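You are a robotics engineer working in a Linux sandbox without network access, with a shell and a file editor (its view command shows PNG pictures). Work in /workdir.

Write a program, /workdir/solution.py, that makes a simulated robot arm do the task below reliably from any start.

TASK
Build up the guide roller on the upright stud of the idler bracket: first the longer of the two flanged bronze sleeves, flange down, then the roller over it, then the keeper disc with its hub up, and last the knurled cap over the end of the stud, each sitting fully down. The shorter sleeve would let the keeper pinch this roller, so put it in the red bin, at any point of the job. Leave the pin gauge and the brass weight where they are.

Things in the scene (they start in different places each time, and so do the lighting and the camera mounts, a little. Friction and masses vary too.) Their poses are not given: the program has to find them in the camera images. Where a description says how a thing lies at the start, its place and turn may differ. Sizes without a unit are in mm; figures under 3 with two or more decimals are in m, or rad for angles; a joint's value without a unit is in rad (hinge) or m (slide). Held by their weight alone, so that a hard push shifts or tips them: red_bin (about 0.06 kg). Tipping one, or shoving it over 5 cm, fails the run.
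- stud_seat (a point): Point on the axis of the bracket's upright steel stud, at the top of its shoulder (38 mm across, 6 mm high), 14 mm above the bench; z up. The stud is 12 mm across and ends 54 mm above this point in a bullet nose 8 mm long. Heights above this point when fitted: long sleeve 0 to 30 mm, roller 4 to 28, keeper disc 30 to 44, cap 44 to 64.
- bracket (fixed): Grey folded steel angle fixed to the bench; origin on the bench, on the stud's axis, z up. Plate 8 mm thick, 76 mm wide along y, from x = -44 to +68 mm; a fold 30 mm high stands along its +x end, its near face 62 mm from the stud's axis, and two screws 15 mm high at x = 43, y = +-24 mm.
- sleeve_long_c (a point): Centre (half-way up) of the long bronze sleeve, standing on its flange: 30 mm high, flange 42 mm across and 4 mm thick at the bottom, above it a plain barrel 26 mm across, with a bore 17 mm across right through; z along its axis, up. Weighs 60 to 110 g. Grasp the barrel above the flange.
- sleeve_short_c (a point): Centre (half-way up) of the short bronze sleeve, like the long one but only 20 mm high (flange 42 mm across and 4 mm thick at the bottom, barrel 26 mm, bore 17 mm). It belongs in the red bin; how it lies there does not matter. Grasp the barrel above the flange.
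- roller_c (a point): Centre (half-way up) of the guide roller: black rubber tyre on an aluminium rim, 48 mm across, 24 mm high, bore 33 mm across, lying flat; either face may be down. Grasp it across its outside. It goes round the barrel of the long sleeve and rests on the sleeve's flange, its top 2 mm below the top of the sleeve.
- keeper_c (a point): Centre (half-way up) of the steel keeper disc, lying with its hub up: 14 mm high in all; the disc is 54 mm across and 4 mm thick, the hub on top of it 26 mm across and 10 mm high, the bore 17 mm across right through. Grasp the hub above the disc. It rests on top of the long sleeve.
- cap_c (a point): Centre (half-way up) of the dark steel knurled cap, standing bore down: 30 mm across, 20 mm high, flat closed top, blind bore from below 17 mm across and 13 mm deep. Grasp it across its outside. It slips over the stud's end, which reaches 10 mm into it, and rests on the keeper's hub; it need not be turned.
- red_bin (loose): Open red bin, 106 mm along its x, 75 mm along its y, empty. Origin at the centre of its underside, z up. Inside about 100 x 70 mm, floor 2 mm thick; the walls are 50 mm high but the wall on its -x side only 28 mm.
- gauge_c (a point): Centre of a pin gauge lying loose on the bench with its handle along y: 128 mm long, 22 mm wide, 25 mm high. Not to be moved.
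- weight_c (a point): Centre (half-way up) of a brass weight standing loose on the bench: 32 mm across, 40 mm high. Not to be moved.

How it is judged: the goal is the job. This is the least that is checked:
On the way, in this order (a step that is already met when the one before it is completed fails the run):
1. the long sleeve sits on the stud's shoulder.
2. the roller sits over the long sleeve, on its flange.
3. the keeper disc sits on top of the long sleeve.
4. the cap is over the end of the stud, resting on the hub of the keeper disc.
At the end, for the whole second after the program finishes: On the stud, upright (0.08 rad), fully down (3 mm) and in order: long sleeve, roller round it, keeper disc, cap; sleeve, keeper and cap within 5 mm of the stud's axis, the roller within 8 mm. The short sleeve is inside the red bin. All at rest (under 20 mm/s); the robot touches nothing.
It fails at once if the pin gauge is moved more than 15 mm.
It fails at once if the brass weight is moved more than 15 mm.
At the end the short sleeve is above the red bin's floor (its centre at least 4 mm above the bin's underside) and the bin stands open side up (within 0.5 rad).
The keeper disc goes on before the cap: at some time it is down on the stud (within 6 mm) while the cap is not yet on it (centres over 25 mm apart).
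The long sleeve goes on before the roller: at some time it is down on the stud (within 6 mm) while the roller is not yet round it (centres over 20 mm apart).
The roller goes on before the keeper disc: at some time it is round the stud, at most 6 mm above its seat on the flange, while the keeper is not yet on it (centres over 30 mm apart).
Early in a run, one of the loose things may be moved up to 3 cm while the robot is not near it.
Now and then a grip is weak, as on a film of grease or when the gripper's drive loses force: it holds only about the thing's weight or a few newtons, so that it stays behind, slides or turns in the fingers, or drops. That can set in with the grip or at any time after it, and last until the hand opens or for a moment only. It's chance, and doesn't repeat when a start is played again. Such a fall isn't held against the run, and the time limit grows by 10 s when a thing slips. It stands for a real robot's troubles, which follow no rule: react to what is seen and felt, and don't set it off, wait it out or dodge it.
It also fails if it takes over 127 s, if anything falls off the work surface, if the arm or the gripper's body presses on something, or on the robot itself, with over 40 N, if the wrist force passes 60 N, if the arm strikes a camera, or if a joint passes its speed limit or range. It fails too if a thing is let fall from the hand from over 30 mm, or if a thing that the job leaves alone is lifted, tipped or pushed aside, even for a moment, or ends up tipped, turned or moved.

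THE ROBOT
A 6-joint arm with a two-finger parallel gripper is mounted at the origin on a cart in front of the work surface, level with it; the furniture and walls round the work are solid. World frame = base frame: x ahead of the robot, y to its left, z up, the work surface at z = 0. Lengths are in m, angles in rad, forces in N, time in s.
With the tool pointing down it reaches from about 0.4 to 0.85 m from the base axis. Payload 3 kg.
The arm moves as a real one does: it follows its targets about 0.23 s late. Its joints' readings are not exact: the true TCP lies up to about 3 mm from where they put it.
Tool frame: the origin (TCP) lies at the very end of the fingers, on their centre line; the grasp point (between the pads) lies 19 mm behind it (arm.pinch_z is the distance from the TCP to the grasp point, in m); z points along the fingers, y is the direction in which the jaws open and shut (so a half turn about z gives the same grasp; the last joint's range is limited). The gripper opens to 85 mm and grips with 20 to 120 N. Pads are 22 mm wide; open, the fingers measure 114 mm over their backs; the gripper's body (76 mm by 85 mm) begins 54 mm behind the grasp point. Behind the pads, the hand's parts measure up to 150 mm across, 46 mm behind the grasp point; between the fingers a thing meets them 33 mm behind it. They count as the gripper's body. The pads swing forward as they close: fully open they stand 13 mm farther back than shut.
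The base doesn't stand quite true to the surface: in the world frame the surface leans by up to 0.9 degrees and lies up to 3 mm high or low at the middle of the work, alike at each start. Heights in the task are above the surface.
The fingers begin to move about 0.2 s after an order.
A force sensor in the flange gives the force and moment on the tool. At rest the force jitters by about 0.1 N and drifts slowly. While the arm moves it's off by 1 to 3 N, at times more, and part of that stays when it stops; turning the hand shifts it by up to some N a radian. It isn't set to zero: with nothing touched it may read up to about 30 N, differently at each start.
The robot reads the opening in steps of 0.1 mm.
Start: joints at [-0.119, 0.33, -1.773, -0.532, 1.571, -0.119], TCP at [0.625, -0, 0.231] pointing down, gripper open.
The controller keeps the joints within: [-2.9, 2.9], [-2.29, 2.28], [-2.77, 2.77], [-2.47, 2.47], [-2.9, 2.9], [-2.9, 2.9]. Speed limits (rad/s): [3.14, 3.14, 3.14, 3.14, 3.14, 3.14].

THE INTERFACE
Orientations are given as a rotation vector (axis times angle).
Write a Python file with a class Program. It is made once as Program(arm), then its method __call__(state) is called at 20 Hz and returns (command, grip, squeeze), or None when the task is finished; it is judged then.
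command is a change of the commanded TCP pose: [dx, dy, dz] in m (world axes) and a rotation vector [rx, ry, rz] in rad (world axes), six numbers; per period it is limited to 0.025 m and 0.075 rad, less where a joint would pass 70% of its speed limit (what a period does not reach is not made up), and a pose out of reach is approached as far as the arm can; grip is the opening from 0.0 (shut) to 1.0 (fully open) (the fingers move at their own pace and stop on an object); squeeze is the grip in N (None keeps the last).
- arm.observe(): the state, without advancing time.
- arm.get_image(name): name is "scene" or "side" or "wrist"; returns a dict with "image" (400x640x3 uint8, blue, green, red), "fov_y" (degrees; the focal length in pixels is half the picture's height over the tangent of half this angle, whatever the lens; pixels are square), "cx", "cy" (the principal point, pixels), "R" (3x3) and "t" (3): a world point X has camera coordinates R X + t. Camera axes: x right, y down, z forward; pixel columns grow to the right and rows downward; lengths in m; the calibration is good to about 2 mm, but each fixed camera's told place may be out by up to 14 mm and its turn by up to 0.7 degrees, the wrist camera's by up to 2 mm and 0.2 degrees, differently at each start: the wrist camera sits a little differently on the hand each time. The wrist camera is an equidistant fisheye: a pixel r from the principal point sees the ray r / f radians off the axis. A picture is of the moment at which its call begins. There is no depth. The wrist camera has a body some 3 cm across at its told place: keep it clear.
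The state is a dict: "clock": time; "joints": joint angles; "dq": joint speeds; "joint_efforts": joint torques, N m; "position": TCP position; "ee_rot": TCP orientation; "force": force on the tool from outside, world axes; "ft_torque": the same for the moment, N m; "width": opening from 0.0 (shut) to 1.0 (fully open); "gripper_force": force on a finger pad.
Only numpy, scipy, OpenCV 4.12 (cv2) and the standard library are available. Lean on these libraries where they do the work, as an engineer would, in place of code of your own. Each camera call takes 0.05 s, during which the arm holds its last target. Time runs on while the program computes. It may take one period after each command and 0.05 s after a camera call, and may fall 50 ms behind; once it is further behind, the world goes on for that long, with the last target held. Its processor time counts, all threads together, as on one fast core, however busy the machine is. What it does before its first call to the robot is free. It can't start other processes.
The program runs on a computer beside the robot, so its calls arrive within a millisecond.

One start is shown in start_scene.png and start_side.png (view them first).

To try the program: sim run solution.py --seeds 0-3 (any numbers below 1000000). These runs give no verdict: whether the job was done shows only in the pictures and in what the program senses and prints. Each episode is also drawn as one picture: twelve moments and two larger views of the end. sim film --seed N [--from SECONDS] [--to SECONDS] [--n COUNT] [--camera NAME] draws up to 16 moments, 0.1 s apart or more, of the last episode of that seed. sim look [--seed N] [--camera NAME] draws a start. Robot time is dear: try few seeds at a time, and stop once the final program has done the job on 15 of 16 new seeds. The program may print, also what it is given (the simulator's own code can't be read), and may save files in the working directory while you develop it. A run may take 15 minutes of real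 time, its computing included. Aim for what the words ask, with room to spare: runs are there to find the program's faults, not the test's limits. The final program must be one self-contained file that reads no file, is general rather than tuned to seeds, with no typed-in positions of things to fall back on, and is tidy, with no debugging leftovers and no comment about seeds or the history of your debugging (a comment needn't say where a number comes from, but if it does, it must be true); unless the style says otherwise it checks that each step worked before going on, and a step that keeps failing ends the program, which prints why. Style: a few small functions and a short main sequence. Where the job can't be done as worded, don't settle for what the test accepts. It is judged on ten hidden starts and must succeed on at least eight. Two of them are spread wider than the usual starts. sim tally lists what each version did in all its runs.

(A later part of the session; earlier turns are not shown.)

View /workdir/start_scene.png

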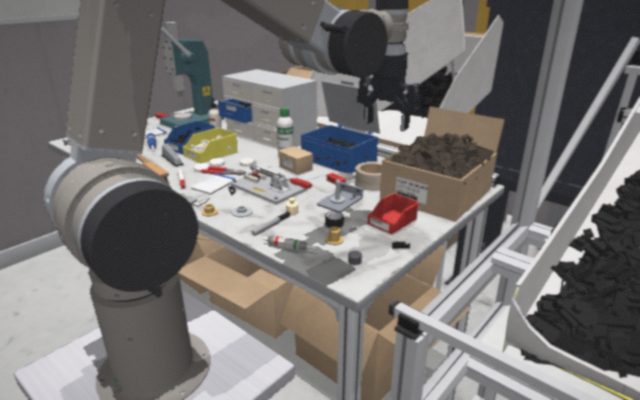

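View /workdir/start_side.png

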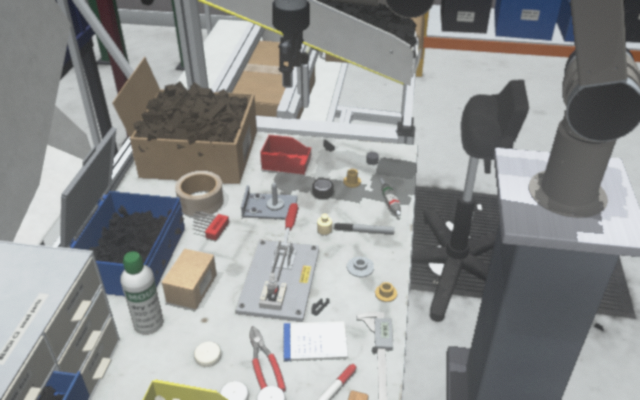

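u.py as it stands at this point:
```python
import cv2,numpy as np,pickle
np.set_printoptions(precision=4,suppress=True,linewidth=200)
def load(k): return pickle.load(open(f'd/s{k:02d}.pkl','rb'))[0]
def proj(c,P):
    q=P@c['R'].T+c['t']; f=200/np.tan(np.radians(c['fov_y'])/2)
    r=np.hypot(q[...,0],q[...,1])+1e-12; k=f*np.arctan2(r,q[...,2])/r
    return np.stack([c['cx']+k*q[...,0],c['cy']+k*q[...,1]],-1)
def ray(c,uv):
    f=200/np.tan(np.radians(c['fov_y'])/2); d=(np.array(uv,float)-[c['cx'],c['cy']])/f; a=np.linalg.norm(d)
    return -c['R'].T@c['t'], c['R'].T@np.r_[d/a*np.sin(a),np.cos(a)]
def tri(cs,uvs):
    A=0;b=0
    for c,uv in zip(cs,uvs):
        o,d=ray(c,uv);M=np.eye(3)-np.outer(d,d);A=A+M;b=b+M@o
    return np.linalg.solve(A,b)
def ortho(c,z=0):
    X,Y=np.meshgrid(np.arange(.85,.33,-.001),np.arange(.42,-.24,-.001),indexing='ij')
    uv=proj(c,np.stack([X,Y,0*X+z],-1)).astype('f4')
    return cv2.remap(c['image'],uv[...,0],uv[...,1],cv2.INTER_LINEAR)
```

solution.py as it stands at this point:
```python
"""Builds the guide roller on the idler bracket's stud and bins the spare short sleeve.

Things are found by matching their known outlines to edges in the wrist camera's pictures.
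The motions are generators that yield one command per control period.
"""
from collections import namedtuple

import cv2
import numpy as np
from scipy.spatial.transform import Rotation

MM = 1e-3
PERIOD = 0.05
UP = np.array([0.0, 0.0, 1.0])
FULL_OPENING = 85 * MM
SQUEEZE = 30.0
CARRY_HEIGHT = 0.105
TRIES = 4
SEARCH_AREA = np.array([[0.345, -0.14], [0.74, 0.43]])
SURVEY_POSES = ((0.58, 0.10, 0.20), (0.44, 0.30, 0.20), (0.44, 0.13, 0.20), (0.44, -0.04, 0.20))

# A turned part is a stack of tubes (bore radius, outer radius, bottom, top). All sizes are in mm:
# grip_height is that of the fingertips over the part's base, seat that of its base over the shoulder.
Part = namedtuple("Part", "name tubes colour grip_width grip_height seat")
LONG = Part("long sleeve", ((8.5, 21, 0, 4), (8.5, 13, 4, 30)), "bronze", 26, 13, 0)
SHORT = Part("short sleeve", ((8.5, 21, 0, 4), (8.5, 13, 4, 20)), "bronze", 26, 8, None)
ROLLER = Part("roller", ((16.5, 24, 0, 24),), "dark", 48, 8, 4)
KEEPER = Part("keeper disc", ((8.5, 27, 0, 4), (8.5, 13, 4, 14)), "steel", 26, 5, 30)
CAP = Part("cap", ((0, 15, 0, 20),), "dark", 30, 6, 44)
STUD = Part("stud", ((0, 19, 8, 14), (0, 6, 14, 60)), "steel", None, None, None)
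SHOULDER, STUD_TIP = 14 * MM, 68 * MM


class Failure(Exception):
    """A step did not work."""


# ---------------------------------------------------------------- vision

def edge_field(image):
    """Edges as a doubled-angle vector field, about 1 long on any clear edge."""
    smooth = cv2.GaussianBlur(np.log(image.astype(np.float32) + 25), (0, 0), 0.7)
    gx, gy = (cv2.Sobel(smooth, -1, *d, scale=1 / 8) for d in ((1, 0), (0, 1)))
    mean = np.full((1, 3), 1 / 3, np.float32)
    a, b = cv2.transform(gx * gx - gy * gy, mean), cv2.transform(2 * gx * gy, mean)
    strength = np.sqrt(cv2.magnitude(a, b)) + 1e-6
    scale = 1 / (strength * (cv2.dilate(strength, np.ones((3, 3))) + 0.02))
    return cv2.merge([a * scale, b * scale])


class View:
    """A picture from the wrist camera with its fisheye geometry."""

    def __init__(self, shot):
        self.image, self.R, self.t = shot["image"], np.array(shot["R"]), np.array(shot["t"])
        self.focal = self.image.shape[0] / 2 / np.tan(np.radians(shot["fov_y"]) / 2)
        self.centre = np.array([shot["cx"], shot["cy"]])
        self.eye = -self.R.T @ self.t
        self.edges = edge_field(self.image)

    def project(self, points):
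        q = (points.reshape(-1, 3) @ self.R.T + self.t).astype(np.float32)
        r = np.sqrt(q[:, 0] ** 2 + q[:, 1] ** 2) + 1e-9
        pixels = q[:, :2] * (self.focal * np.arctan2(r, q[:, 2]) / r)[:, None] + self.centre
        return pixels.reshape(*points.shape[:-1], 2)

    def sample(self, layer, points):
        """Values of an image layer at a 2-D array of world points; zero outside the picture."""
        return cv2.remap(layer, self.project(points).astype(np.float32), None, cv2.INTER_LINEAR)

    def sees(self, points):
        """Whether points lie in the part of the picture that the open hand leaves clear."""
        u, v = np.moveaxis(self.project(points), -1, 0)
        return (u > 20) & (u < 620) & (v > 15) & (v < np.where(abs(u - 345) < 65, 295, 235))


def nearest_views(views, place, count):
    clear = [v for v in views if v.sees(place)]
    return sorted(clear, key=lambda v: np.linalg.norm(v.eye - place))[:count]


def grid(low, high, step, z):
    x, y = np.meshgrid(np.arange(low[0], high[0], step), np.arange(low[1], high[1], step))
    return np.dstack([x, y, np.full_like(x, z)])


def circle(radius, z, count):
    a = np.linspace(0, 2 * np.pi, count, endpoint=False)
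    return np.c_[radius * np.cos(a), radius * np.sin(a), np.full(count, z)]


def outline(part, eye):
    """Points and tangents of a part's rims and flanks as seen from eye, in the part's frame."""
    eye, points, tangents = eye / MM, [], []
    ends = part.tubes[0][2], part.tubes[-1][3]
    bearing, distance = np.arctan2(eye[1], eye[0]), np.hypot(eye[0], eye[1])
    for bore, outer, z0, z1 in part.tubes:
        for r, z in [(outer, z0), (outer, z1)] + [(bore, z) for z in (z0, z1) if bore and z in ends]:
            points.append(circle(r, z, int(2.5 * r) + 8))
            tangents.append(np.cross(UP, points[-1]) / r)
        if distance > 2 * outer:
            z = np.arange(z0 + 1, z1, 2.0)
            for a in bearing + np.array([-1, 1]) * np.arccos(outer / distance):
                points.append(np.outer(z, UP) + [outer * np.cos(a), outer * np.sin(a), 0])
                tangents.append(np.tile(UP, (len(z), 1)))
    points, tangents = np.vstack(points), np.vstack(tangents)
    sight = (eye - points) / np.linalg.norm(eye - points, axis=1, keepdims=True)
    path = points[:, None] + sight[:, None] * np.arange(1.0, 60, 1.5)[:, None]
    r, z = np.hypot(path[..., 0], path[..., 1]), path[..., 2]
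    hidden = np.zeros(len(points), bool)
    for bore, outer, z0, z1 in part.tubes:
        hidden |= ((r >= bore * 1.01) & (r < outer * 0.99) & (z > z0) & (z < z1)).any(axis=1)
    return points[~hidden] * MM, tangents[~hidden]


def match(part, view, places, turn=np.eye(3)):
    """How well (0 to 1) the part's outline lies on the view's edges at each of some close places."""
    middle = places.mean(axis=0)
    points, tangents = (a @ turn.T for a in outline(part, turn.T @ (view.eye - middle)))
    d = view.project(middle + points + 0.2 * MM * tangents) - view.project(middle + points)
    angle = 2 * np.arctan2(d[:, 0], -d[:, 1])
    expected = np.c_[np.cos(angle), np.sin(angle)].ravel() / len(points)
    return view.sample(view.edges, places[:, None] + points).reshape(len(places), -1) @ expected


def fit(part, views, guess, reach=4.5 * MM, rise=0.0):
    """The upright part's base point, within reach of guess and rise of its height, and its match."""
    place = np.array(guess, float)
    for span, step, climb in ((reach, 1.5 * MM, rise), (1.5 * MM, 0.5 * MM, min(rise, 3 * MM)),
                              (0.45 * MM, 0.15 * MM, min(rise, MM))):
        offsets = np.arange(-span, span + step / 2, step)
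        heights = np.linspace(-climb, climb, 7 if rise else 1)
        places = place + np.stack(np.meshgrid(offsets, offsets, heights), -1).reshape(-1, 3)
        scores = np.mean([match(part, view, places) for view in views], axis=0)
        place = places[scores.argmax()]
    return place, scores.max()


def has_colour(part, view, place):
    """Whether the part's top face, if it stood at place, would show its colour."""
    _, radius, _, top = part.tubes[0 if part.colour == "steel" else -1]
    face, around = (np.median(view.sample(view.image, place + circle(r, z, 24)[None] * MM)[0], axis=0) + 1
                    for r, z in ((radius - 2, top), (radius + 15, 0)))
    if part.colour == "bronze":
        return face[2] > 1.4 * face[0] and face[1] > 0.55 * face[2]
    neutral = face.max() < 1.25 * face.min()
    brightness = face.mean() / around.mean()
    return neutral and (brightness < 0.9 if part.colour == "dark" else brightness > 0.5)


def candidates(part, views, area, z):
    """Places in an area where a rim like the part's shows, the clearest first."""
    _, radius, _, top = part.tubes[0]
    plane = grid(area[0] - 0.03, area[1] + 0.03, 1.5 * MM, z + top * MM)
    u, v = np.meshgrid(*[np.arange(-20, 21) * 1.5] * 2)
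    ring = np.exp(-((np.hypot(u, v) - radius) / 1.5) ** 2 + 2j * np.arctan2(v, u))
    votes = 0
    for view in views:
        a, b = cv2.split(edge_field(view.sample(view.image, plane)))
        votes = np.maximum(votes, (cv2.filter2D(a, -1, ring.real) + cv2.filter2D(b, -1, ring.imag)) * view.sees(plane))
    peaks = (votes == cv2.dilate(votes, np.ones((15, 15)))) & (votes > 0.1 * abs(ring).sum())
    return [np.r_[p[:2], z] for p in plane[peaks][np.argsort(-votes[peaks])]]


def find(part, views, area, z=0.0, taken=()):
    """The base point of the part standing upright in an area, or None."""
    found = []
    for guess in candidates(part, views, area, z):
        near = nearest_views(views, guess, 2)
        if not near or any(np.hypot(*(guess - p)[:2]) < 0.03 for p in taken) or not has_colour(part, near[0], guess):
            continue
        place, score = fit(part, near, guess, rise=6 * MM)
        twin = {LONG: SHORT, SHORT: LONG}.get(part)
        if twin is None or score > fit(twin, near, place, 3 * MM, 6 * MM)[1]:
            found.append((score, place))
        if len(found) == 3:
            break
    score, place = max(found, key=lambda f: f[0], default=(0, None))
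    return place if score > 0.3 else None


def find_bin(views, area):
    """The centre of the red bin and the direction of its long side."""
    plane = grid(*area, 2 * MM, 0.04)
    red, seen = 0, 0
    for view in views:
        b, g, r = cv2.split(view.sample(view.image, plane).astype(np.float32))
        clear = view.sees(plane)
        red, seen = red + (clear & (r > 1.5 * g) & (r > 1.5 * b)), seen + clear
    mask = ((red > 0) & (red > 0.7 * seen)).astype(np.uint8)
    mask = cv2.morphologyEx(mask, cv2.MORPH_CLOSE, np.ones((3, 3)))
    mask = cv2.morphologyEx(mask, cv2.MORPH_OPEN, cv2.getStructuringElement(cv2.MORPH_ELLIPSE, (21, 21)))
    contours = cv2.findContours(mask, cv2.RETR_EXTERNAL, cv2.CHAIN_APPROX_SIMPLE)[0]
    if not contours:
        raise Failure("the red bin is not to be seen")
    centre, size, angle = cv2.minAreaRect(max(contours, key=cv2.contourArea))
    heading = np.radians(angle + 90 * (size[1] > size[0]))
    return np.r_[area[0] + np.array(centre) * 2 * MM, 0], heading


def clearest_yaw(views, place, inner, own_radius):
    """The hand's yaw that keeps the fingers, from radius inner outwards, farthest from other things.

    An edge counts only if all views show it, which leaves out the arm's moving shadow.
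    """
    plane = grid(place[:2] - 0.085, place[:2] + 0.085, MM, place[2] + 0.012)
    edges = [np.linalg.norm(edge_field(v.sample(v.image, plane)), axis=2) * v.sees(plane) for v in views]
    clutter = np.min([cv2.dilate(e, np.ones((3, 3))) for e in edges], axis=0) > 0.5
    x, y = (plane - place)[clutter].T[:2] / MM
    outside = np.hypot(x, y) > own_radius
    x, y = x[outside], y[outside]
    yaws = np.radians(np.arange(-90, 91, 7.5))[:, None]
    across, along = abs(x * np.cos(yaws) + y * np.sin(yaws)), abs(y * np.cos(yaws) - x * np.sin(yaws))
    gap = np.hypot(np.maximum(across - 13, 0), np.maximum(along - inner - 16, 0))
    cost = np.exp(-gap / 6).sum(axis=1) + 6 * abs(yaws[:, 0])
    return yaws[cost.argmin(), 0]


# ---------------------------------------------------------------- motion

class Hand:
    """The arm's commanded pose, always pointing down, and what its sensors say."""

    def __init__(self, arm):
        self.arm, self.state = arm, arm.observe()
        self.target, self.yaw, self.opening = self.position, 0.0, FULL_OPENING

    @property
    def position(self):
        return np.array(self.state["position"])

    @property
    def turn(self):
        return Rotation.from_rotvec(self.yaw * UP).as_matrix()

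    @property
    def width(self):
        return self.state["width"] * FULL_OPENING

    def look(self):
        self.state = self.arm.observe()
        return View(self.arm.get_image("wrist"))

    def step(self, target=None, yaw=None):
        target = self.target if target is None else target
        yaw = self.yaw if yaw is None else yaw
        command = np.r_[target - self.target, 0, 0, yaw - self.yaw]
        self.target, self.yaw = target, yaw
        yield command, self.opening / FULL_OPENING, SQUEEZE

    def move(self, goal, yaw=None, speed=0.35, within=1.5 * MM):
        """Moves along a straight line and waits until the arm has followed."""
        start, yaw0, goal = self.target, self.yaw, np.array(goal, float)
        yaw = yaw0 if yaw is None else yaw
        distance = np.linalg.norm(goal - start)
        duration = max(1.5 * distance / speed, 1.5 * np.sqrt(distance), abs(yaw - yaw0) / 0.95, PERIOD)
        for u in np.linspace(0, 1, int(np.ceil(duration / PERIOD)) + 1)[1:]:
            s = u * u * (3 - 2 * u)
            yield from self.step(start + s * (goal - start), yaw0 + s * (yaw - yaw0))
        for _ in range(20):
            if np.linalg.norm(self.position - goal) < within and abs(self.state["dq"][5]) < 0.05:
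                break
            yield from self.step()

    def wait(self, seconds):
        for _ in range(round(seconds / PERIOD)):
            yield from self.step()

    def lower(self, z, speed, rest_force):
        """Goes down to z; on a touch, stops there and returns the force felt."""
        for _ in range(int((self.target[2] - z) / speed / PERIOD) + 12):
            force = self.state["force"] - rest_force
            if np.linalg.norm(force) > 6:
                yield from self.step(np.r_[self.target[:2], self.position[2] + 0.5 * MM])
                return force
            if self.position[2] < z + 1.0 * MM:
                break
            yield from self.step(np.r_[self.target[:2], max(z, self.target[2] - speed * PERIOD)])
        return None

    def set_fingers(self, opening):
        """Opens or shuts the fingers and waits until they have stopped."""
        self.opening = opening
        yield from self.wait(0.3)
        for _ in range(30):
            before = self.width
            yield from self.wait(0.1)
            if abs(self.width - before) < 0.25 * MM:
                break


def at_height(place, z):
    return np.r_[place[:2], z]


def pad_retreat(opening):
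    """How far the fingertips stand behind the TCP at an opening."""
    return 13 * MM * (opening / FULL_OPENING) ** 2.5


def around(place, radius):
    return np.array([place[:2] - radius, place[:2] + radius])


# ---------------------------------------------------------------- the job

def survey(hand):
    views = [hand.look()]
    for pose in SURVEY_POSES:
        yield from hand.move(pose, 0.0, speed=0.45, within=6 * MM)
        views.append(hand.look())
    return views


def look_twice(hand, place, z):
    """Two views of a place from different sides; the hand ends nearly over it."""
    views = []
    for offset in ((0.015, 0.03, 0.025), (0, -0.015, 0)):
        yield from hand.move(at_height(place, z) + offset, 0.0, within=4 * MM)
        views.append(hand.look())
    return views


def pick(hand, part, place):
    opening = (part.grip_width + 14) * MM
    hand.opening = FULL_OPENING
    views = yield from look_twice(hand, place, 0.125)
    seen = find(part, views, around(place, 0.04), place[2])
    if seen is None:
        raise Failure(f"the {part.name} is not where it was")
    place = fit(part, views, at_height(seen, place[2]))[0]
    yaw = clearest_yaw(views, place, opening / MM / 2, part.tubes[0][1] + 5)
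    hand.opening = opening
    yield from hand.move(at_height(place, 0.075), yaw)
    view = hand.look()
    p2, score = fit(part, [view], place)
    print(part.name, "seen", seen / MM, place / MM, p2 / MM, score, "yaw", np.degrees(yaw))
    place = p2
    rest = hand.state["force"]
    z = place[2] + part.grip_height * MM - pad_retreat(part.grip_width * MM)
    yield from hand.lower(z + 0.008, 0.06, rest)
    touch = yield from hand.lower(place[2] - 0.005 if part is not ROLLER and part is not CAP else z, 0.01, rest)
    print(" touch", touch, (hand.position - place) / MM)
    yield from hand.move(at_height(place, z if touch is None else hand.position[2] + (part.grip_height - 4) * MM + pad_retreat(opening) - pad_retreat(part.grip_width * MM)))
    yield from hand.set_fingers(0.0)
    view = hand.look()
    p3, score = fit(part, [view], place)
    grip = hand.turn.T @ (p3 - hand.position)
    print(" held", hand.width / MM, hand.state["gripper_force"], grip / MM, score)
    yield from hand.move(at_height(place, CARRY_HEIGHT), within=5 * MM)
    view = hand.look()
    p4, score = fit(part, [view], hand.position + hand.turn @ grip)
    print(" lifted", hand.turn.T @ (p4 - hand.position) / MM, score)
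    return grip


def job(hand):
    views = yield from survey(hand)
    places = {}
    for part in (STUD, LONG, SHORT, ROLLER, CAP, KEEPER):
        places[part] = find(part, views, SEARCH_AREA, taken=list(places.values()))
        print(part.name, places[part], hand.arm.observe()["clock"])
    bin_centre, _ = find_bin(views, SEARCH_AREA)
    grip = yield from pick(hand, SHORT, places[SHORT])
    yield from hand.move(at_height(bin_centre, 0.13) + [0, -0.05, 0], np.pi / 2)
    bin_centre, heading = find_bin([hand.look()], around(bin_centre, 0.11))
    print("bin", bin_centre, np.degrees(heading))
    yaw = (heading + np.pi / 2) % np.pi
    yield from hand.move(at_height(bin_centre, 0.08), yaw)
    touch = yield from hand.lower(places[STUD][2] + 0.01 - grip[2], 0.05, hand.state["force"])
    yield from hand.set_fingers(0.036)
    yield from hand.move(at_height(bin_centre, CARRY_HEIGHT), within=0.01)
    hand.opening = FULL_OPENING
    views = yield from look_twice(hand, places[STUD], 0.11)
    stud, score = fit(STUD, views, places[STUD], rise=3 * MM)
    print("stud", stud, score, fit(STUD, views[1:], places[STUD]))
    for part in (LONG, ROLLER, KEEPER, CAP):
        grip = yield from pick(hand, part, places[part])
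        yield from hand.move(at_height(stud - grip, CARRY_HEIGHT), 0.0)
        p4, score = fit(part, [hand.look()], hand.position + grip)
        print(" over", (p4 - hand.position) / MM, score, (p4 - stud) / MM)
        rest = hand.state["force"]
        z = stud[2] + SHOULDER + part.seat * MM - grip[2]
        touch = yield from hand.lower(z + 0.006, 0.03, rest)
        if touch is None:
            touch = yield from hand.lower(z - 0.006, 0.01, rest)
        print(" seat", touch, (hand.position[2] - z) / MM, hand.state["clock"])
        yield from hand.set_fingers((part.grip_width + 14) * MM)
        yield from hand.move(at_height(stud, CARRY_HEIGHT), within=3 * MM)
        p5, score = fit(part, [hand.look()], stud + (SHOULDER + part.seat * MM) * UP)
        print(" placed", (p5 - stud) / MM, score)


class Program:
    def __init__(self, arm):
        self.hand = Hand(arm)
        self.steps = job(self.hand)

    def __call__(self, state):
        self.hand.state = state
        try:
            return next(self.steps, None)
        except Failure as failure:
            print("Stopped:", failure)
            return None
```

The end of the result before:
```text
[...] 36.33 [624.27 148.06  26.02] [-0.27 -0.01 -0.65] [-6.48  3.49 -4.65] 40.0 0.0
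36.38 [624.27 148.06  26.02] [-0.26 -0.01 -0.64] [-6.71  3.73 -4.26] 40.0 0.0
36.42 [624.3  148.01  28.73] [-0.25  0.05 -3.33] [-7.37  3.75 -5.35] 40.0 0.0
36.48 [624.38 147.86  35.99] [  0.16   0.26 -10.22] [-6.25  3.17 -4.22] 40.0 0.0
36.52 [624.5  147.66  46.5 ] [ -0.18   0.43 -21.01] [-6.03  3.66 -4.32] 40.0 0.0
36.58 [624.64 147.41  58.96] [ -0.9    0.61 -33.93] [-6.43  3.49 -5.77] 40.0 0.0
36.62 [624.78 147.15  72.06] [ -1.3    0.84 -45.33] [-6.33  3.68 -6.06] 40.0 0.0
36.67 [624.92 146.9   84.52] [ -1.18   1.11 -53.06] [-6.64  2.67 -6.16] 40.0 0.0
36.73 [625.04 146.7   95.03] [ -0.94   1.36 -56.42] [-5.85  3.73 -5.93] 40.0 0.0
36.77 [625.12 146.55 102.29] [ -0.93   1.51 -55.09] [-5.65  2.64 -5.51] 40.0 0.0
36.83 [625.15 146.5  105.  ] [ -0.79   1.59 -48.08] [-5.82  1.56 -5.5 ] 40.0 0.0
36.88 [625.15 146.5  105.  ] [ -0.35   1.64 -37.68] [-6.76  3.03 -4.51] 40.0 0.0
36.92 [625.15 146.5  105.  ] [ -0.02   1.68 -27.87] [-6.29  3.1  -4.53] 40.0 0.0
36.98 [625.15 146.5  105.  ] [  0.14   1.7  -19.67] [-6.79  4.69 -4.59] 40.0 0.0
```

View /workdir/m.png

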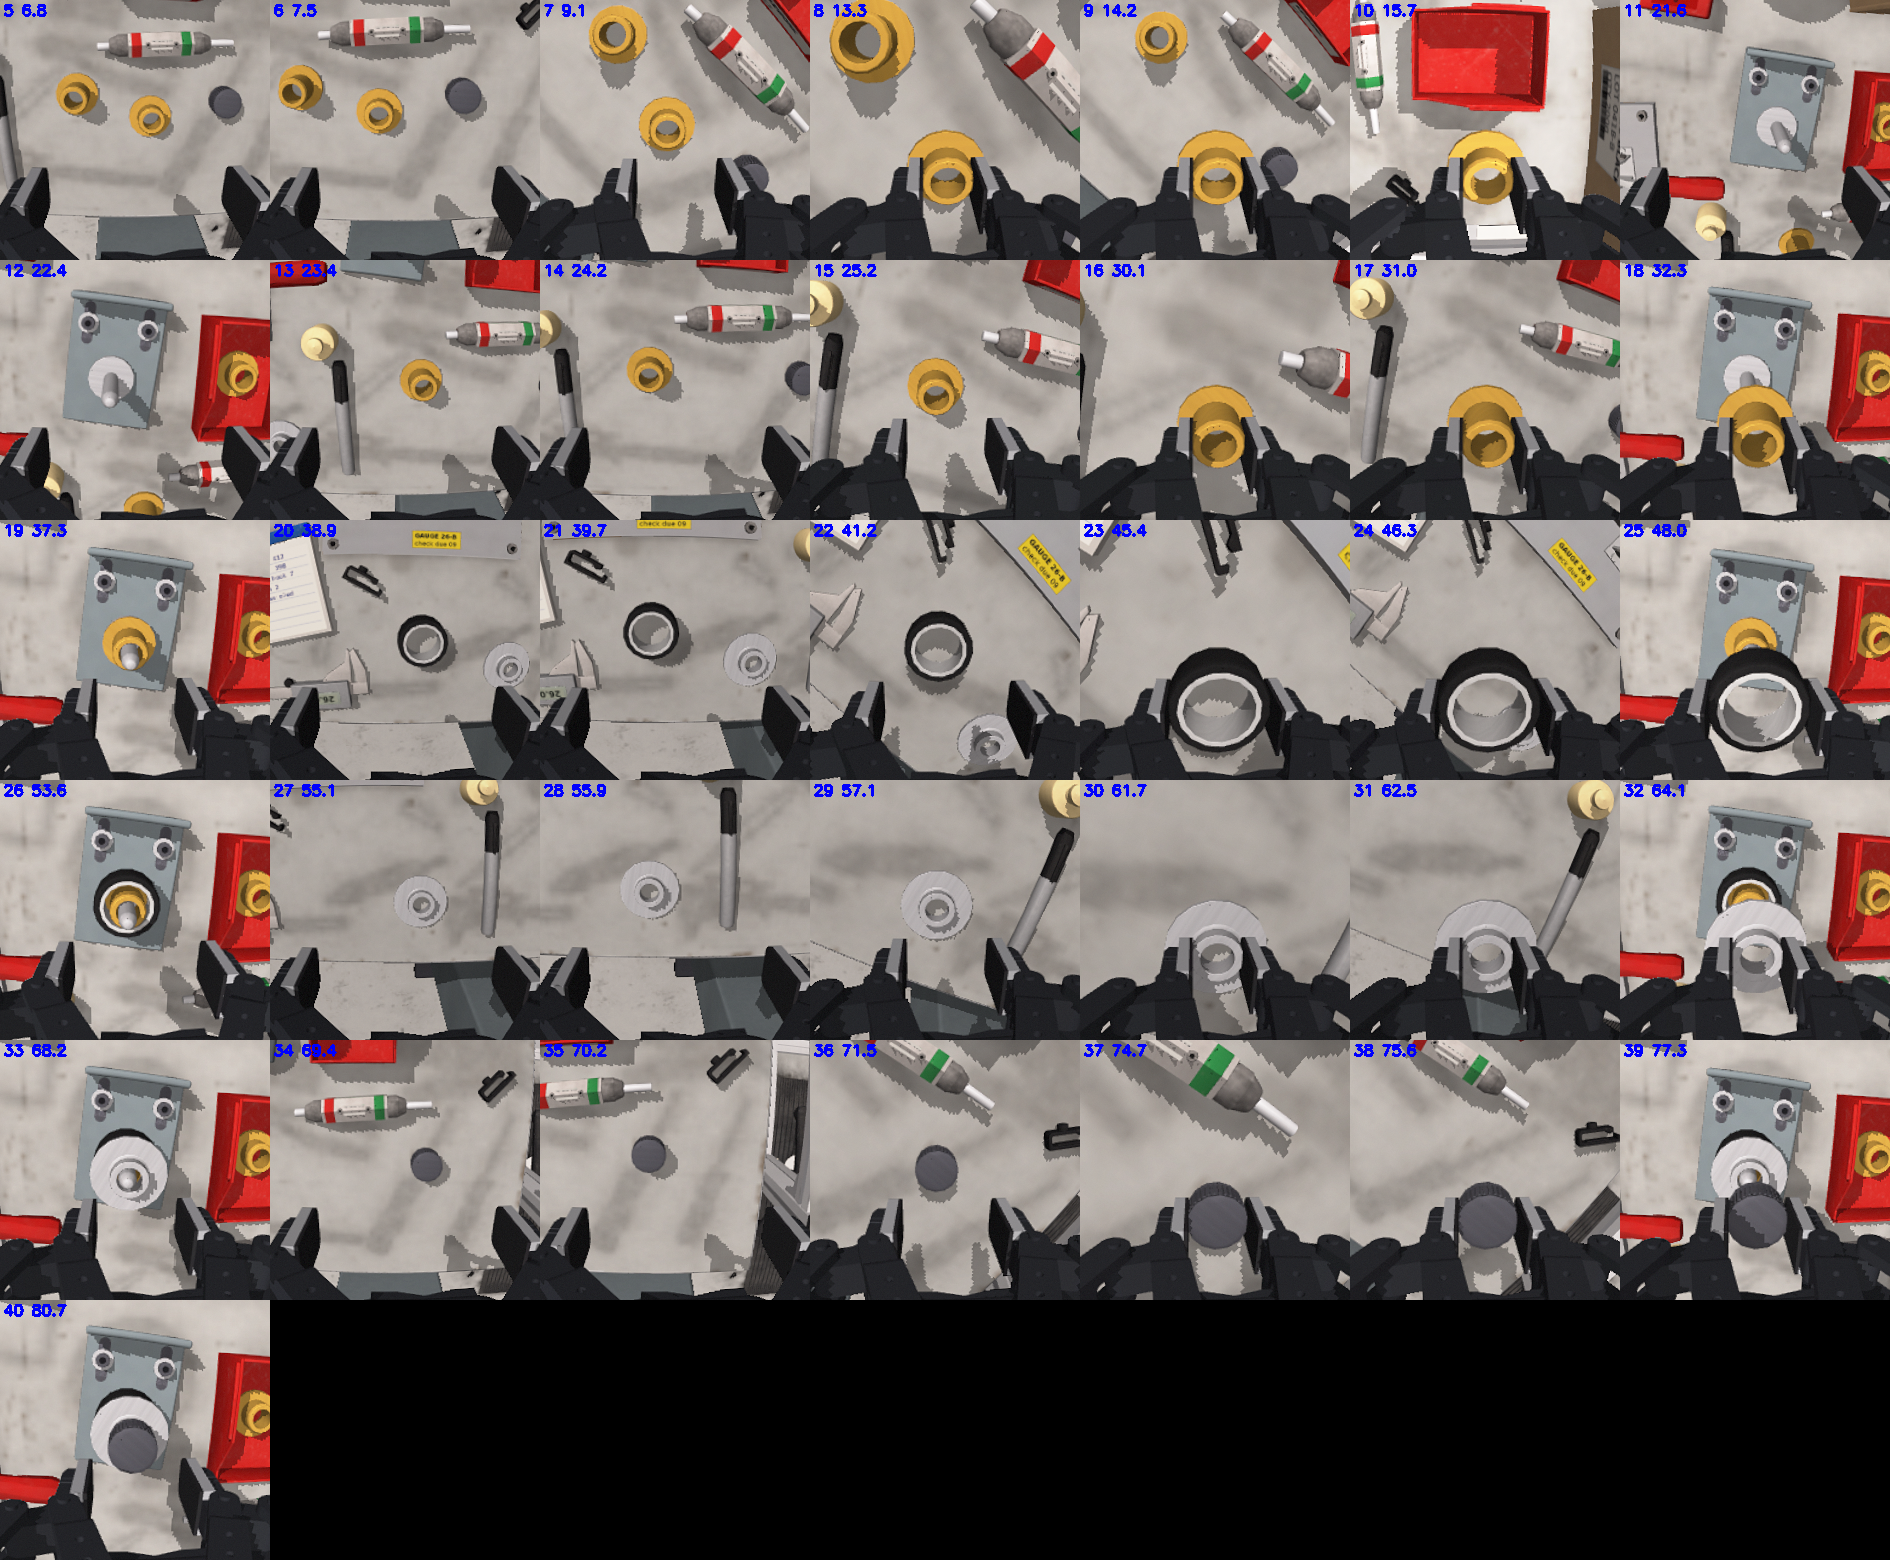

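```bash
cd /workdir; python3 - <<'E'
import re
s=open('solution.py').read()
s=s.replace('''        places = place + np.stack(np.meshgrid(offsets, offsets, heights), -1).reshape(-1, 3)
''','''        sight = np.mean([(v.eye - place) / (v.eye - place)[2] for v in views], axis=0)
        places = place + np.stack(np.meshgrid(offsets, offsets, heights), -1).reshape(-1, 3) @ [[1, 0, 0], [0, 1, 0], sight]
''')
s=s.replace("((16.5, 24, 0, 24),)","((20, 24, 0, 24), (16.5, 20, 0, 24))").replace('part.tubes[0 if part.colour == "steel" else -1]','part.tubes[0]')
open('solution.py','w').write(s)
E
cat > t2.py <<'E'
from solution import *; import pickle
np.set_printoptions(precision=2,suppress=True,linewidth=200)
S,L=pickle.load(open('d/r000.pkl','rb')); V=[View(c) for c in S]
for part,i,g,zt in [(SHORT,5,(461,42,-4),-3.9),(LONG,13,(482,113,-4),-3.65),(ROLLER,20,(442,356,-5),-5.1),(KEEPER,27,(411,261,-5),-4.9),(CAP,34,(478,-32,-3),-3.2)]:
    g=np.array(g)*MM; print(part.name,zt)
    for ids in ([i,i+1],[i+2],[i+3],[i+2,i+3]):
        p,s=fit(part,[V[j] for j in ids],g,rise=6*MM); print('  ',ids,p/MM,round(s,2))
    for j in (i+3,i+4,i+5):
        st=S[j]['st']; R=Rotation.from_rotvec(st['ee_rot']).as_matrix()@np.diag([1,-1,-1])
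        p,s=fit(part,[V[j]],st['position']-part.grip_height*MM*UP,rise=6*MM); print('   hand',R.T@(p-st['position'])/MM,round(s,2))
g=np.array([625,146.5,-3])*MM
for ids in ([11],[12],[11,12],[0,1]): p,s=fit(STUD,[V[j] for j in ids],g,rise=6*MM); print(ids,p/MM,s)
for part,j in ((LONG,19),(ROLLER,26),(KEEPER,33),(CAP,40)):
    h=(14+part.seat)*MM*UP;p,s=fit(part,[V[j]],g+h,rise=6*MM); print(part.name,(p-h)/MM,s)
for r in (18.5,19,19.5,20,20.5):
    print(r,[fit(ROLLER._replace(tubes=((r,24,0,24),(16.5,r,0,24))),[V[j]],np.array([442,356,-5])*MM,rise=6*MM) [1] for j in (22,23)])
E
python3 t2.py
```

```text
short sleeve -3.9
   [5, 6] [458.56  41.18  -7.  ] 0.65
   [7] [460.89  41.01  -7.33] 0.66
   [8] [462.    39.08  -8.67] 0.54
   [7, 8] [460.99  40.13  -8.33] 0.49
   hand [ -1.89  -2.08 -12.33] 0.54
   hand [ -2.09  -2.25 -13.  ] 0.54
   hand [ -1.87  -2.21 -12.67] 0.54
long sleeve -3.65
   [13, 14] [481.01 112.86  -6.33] 0.66
   [15] [482.19 113.25  -6.  ] 0.65
   [16] [483.14 111.39  -8.  ] 0.58
   [15, 16] [481.55 112.42  -9.  ] 0.51
   hand [ -0.87  -2.29 -18.  ] 0.58
   hand [ -0.93  -2.33 -18.34] 0.56
   hand [ -0.93  -2.22 -18.33] 0.57
roller -5.1
   [20, 21] [439.29 355.89 -12.  ] 0.71
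   [22] [441.63 355.08 -12.67] 0.74
   [23] [442.64 353.8  -11.33] 0.66
   [22, 23] [442.23 355.24 -10.33] 0.53
   hand [-1.68 -2.06 -7.  ] 0.66
   hand [-1.53 -2.17 -7.  ] 0.65
   hand [-1.87 -2.11 -7.33] 0.63
keeper disc -4.9
   [27, 28] [407.87 260.65 -11.  ] 0.5
   [29] [408.88 260.14 -12.33] 0.56
   [30] [411.37 258.55  -9.33] 0.47
   [29, 30] [409.11 259.85 -12.  ] 0.36
   hand [-1.5  -2.09 -9.67] 0.47
   hand [-0.8  -1.9  -8.67] 0.5
   hand [-1.08 -1.93 -9.  ] 0.5
cap -3.2
   [34, 35] [475.72 -33.22  -4.  ] 0.71
   [36] [477.35 -33.02  -6.  ] 0.72
   [37] [478.22 -36.05  -9.  ] 0.67
   [36, 37] [476.89 -34.17 -10.  ] 0.5
   hand [ -3.18  -2.18 -13.67] 0.67
   hand [ -3.25  -2.25 -14.33] 0.66
   hand [ -3.3   -2.28 -14.33] 0.64
[11] [623.23 145.23  -9.33] 0.586869575940486
[12] [623.99 146.66  -7.33] 0.6115743822847675
[11, 12] [625.16 146.45  -3.67] 0.5633222499159227
[0, 1] [624.76 147.16  -3.67] 0.5809252735146296
long sleeve [623.76 145.63  -4.33] 0.5918233424568702
roller [625.83 146.54  -9.67] 0.717049219706325
keeper disc [623.59 145.74  -5.  ] 0.6186439972706189
cap [623.77 145.03  -5.  ] 0.7056889656706303
18.5 [np.float64(0.5860783128146814), np.float64(0.4528664936968855)]
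19 [np.float64(0.6863900680680451), np.float64(0.5893741224775202)]
19.5 [np.float64(0.7438815059561557), np.float64(0.6346466573531306)]
20 [np.float64(0.7363768070257936), np.float64(0.6607990186704985)]
20.5 [np.float64(0.6629402244592248), np.float64(0.5860461685621727)]
```

```bash
cd /workdir; python3 - <<'E'
s=open('solution.py').read()
s=s.replace("cv2.GaussianBlur(np.log(image.astype(np.float32) + 25), (0, 0), 0.7)","cv2.GaussianBlur(image.astype(np.float32), (0, 0), 0.7)")
s=s.replace("""    scale = 1 / (strength * (cv2.dilate(strength, np.ones((3, 3))) + 0.02))
""","""    faint = 0.02 * (cv2.blur(cv2.transform(smooth, mean), (9, 9)) + 25)
    scale = 1 / (strength * (cv2.dilate(strength, np.ones((3, 3))) + faint))
""")
open('solution.py','w').write(s)
E
python3 t2.py; cat > t3.py <<'E'
from solution import *; import pickle; from u import load
np.set_printoptions(precision=1,suppress=True,linewidth=200)
sets=[load(k) for k in range(8)]+[pickle.load(open('d/r000.pkl','rb'))[0][:5]]
for S in sets:
    V=[View(c) for c in S]; pl={}; o=''
    for part in (STUD, LONG, SHORT, ROLLER, CAP, KEEPER):
        p=find(part,V,SEARCH_AREA,taken=list(pl.values()))
        if p is None: o+=' NONE'; continue
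        pl[part]=p; s=np.mean([match(part,v,p[None]) for v in nearest_views(V,p,2)])
        q=find(part,V,SEARCH_AREA,taken=[p]); s2=0 if q is None else np.mean([match(part,v,q[None]) for v in nearest_views(V,q,2)])
        o+=f" {part.name[:4]} {p/MM} {s:.2f}/{s2:.2f}"
    b,h=find_bin(V,SEARCH_AREA); print(o,b[:2]/MM,round(np.degrees(h)))
E
python3 t3.py
```

```text
short sleeve -3.9
   [5, 6] [458.6   41.35  -6.67] 0.65
   [7] [460.95  41.1   -7.  ] 0.66
   [8] [462.    39.23  -8.67] 0.55
   [7, 8] [460.99  40.13  -8.33] 0.5
   hand [ -2.09  -2.24 -13.  ] 0.55
   hand [ -2.09  -2.25 -13.  ] 0.54
   hand [ -1.87  -2.21 -12.67] 0.54
long sleeve -3.65
   [13, 14] [481.14 112.92  -5.33] 0.65
   [15] [482.16 113.29  -5.67] 0.65
   [16] [482.89 111.32  -8.67] 0.58
   [15, 16] [481.59 112.52  -9.33] 0.52
   hand [ -0.87  -2.29 -18.  ] 0.58
   hand [ -0.93  -2.33 -18.34] 0.57
   hand [ -0.93  -2.22 -18.33] 0.58
roller -5.1
   [20, 21] [439.29 355.89 -12.  ] 0.7
   [22] [441.57 355.   -13.  ] 0.72
   [23] [442.64 353.8  -11.33] 0.65
   [22, 23] [442.46 355.2  -10.  ] 0.52
   hand [-1.92 -2.16 -7.33] 0.65
   hand [-1.5  -2.15 -7.  ] 0.64
   hand [-2.02 -2.14 -7.66] 0.62
keeper disc -4.9
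   [27, 28] [407.87 260.65 -11.  ] 0.51
   [29] [408.88 260.14 -12.33] 0.57
   [30] [411.23 258.46  -9.67] 0.47
   [29, 30] [409.11 259.85 -12.  ] 0.36
   hand [ -1.66  -2.12 -10.  ] 0.47
   hand [-0.8  -1.9  -8.67] 0.5
   hand [-1.08 -1.93 -9.  ] 0.51
cap -3.2
   [34, 35] [475.63 -33.09  -4.33] 0.71
   [36] [477.57 -32.79  -5.  ] 0.72
   [37] [478.37 -35.9   -9.  ] 0.66
   [36, 37] [477.01 -33.89  -9.  ] 0.5
   hand [ -3.12  -2.18 -14.  ] 0.66
   hand [ -3.25  -2.25 -14.33] 0.65
   hand [ -3.3   -2.28 -14.33] 0.63
[11] [622.93 145.09 -10.33] 0.5846388584583423
[12] [624.09 146.66  -7.33] 0.6091005401925597
[11, 12] [625.16 146.45  -3.67] 0.5590538794363957
[0, 1] [624.72 147.23  -4.  ] 0.57641802112145
long sleeve [623.76 145.63  -4.33] 0.5928819860090978
roller [625.64 146.51 -10.33] 0.6949714323826119
keeper disc [623.44 145.74  -5.  ] 0.6314588887192103
cap [623.89 145.05  -4.67] 0.7077514908950433
18.5 [np.float64(0.6369219159796662), np.float64(0.5266129850274552)]
19 [np.float64(0.721919784232009), np.float64(0.6003689246458308)]
19.5 [np.float64(0.7541839720178218), np.float64(0.6504214506861634)]
20 [np.float64(0.7211529678749724), np.float64(0.65242268688541)]
20.5 [np.float64(0.6299006162844347), np.float64(0.559415123667909)]
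 stud [630.3 -36.6   0.3] 0.57/0.31 long [474.2 331.   -5.3] 0.64/0.00 shor [498.8 -64.7  -2.7] 0.62/0.00 roll [438.8  20.2  -5. ] 0.59/0.00 cap [421.  103.7  -4.3] 0.72/0.43 NONE [588.8  80.1] 166
 stud [613.2 159.4  -0.7] 0.50/0.37 long [450.3  31.5  -2.7] 0.61/0.00 shor [412.6 294.5  -4.7] 0.60/0.00 roll [500.5 -22.9  -5. ] 0.61/0.00 cap [487.  -94.9  -3.3] 0.72/0.38 keep [379.1 367.2  -7. ] 0.50/0.00 [614.6  35.7] 6
 stud [625.7 146.4  -0.7] 0.57/0.00 long [482.2 113.   -1. ] 0.37/0.00 shor [459.5  40.9  -1.7] 0.61/0.00 roll [439.1 357.2  -9. ] 0.58/0.00 cap [475.6 -33.5  -2.7] 0.68/0.37 keep [408.  261.1  -6.7] 0.49/0.00 [627.  34.] 180
 stud [630.8 -71.7   2.7] 0.56/0.31 long [390.8 360.3  -5.7] 0.68/0.00 shor [494.5 -52.1  -1. ] 0.59/0.00 roll [438.1 303.9  -5.7] 0.62/0.00 cap [562.6   6.1  -3. ] 0.70/0.40 keep [428.9  95.4   0. ] 0.42/0.00 [557.  88.] 171
 stud [625.2  77.8  -0.3] 0.58/0.31 long [458.8  44.   -0.7] 0.66/0.00 shor [434.8 363.9  -3. ] 0.64/0.00 roll [499.2  79.1   1. ] 0.41/0.00 cap [430.6 -35.1  -0.7] 0.72/0.41 keep [402.7 279.3  -0.7] 0.42/0.00 [630.5 185. ] 9
 stud [636.6 -43.2   2.3] 0.55/0.00 long [434.3 -67.2   1.3] 0.64/0.00 shor [379.8 363.2 -10. ] 0.68/0.00 roll [464.4 289.7   7. ] 0.31/0.00 cap [438.7   4.1  -1. ] 0.70/0.00 keep [417.9  77.    0.7] 0.42/0.00 [656.5 107. ] 7
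 stud [644.4 138.4   3. ] 0.54/0.35 long [557.7  -3.    0.7] 0.60/0.00 shor [453.3 332.5  -4. ] 0.65/0.00 roll [500.5  54.8  -3.3] 0.61/0.00 NONE keep [422.4  64.4   0. ] 0.43/0.00 [659.4  21.7] 9
 stud [636.7  97.1  -1.7] 0.59/0.34 long [387.  336.2 -10. ] 0.71/0.00 shor [421.9 -70.8  -0.3] 0.65/0.00 roll [447.7 260.5  -5.7] 0.59/0.00 cap [444.5 130.9  -4. ] 0.72/0.43 keep [448.5  39.6  -3.3] 0.34/0.00 [652. -57.] 180
 stud [625.6 146.8   0.7] 0.58/0.38 long [480.6 112.8  -4.3] 0.61/0.00 shor [459.1  41.   -2. ] 0.60/0.00 roll [439.6 356.9  -9.7] 0.65/0.31 cap [476.2 -33.3  -1.7] 0.74/0.48 keep [408.9 259.9  -6. ] 0.45/0.00 [627.  34.] 180
```

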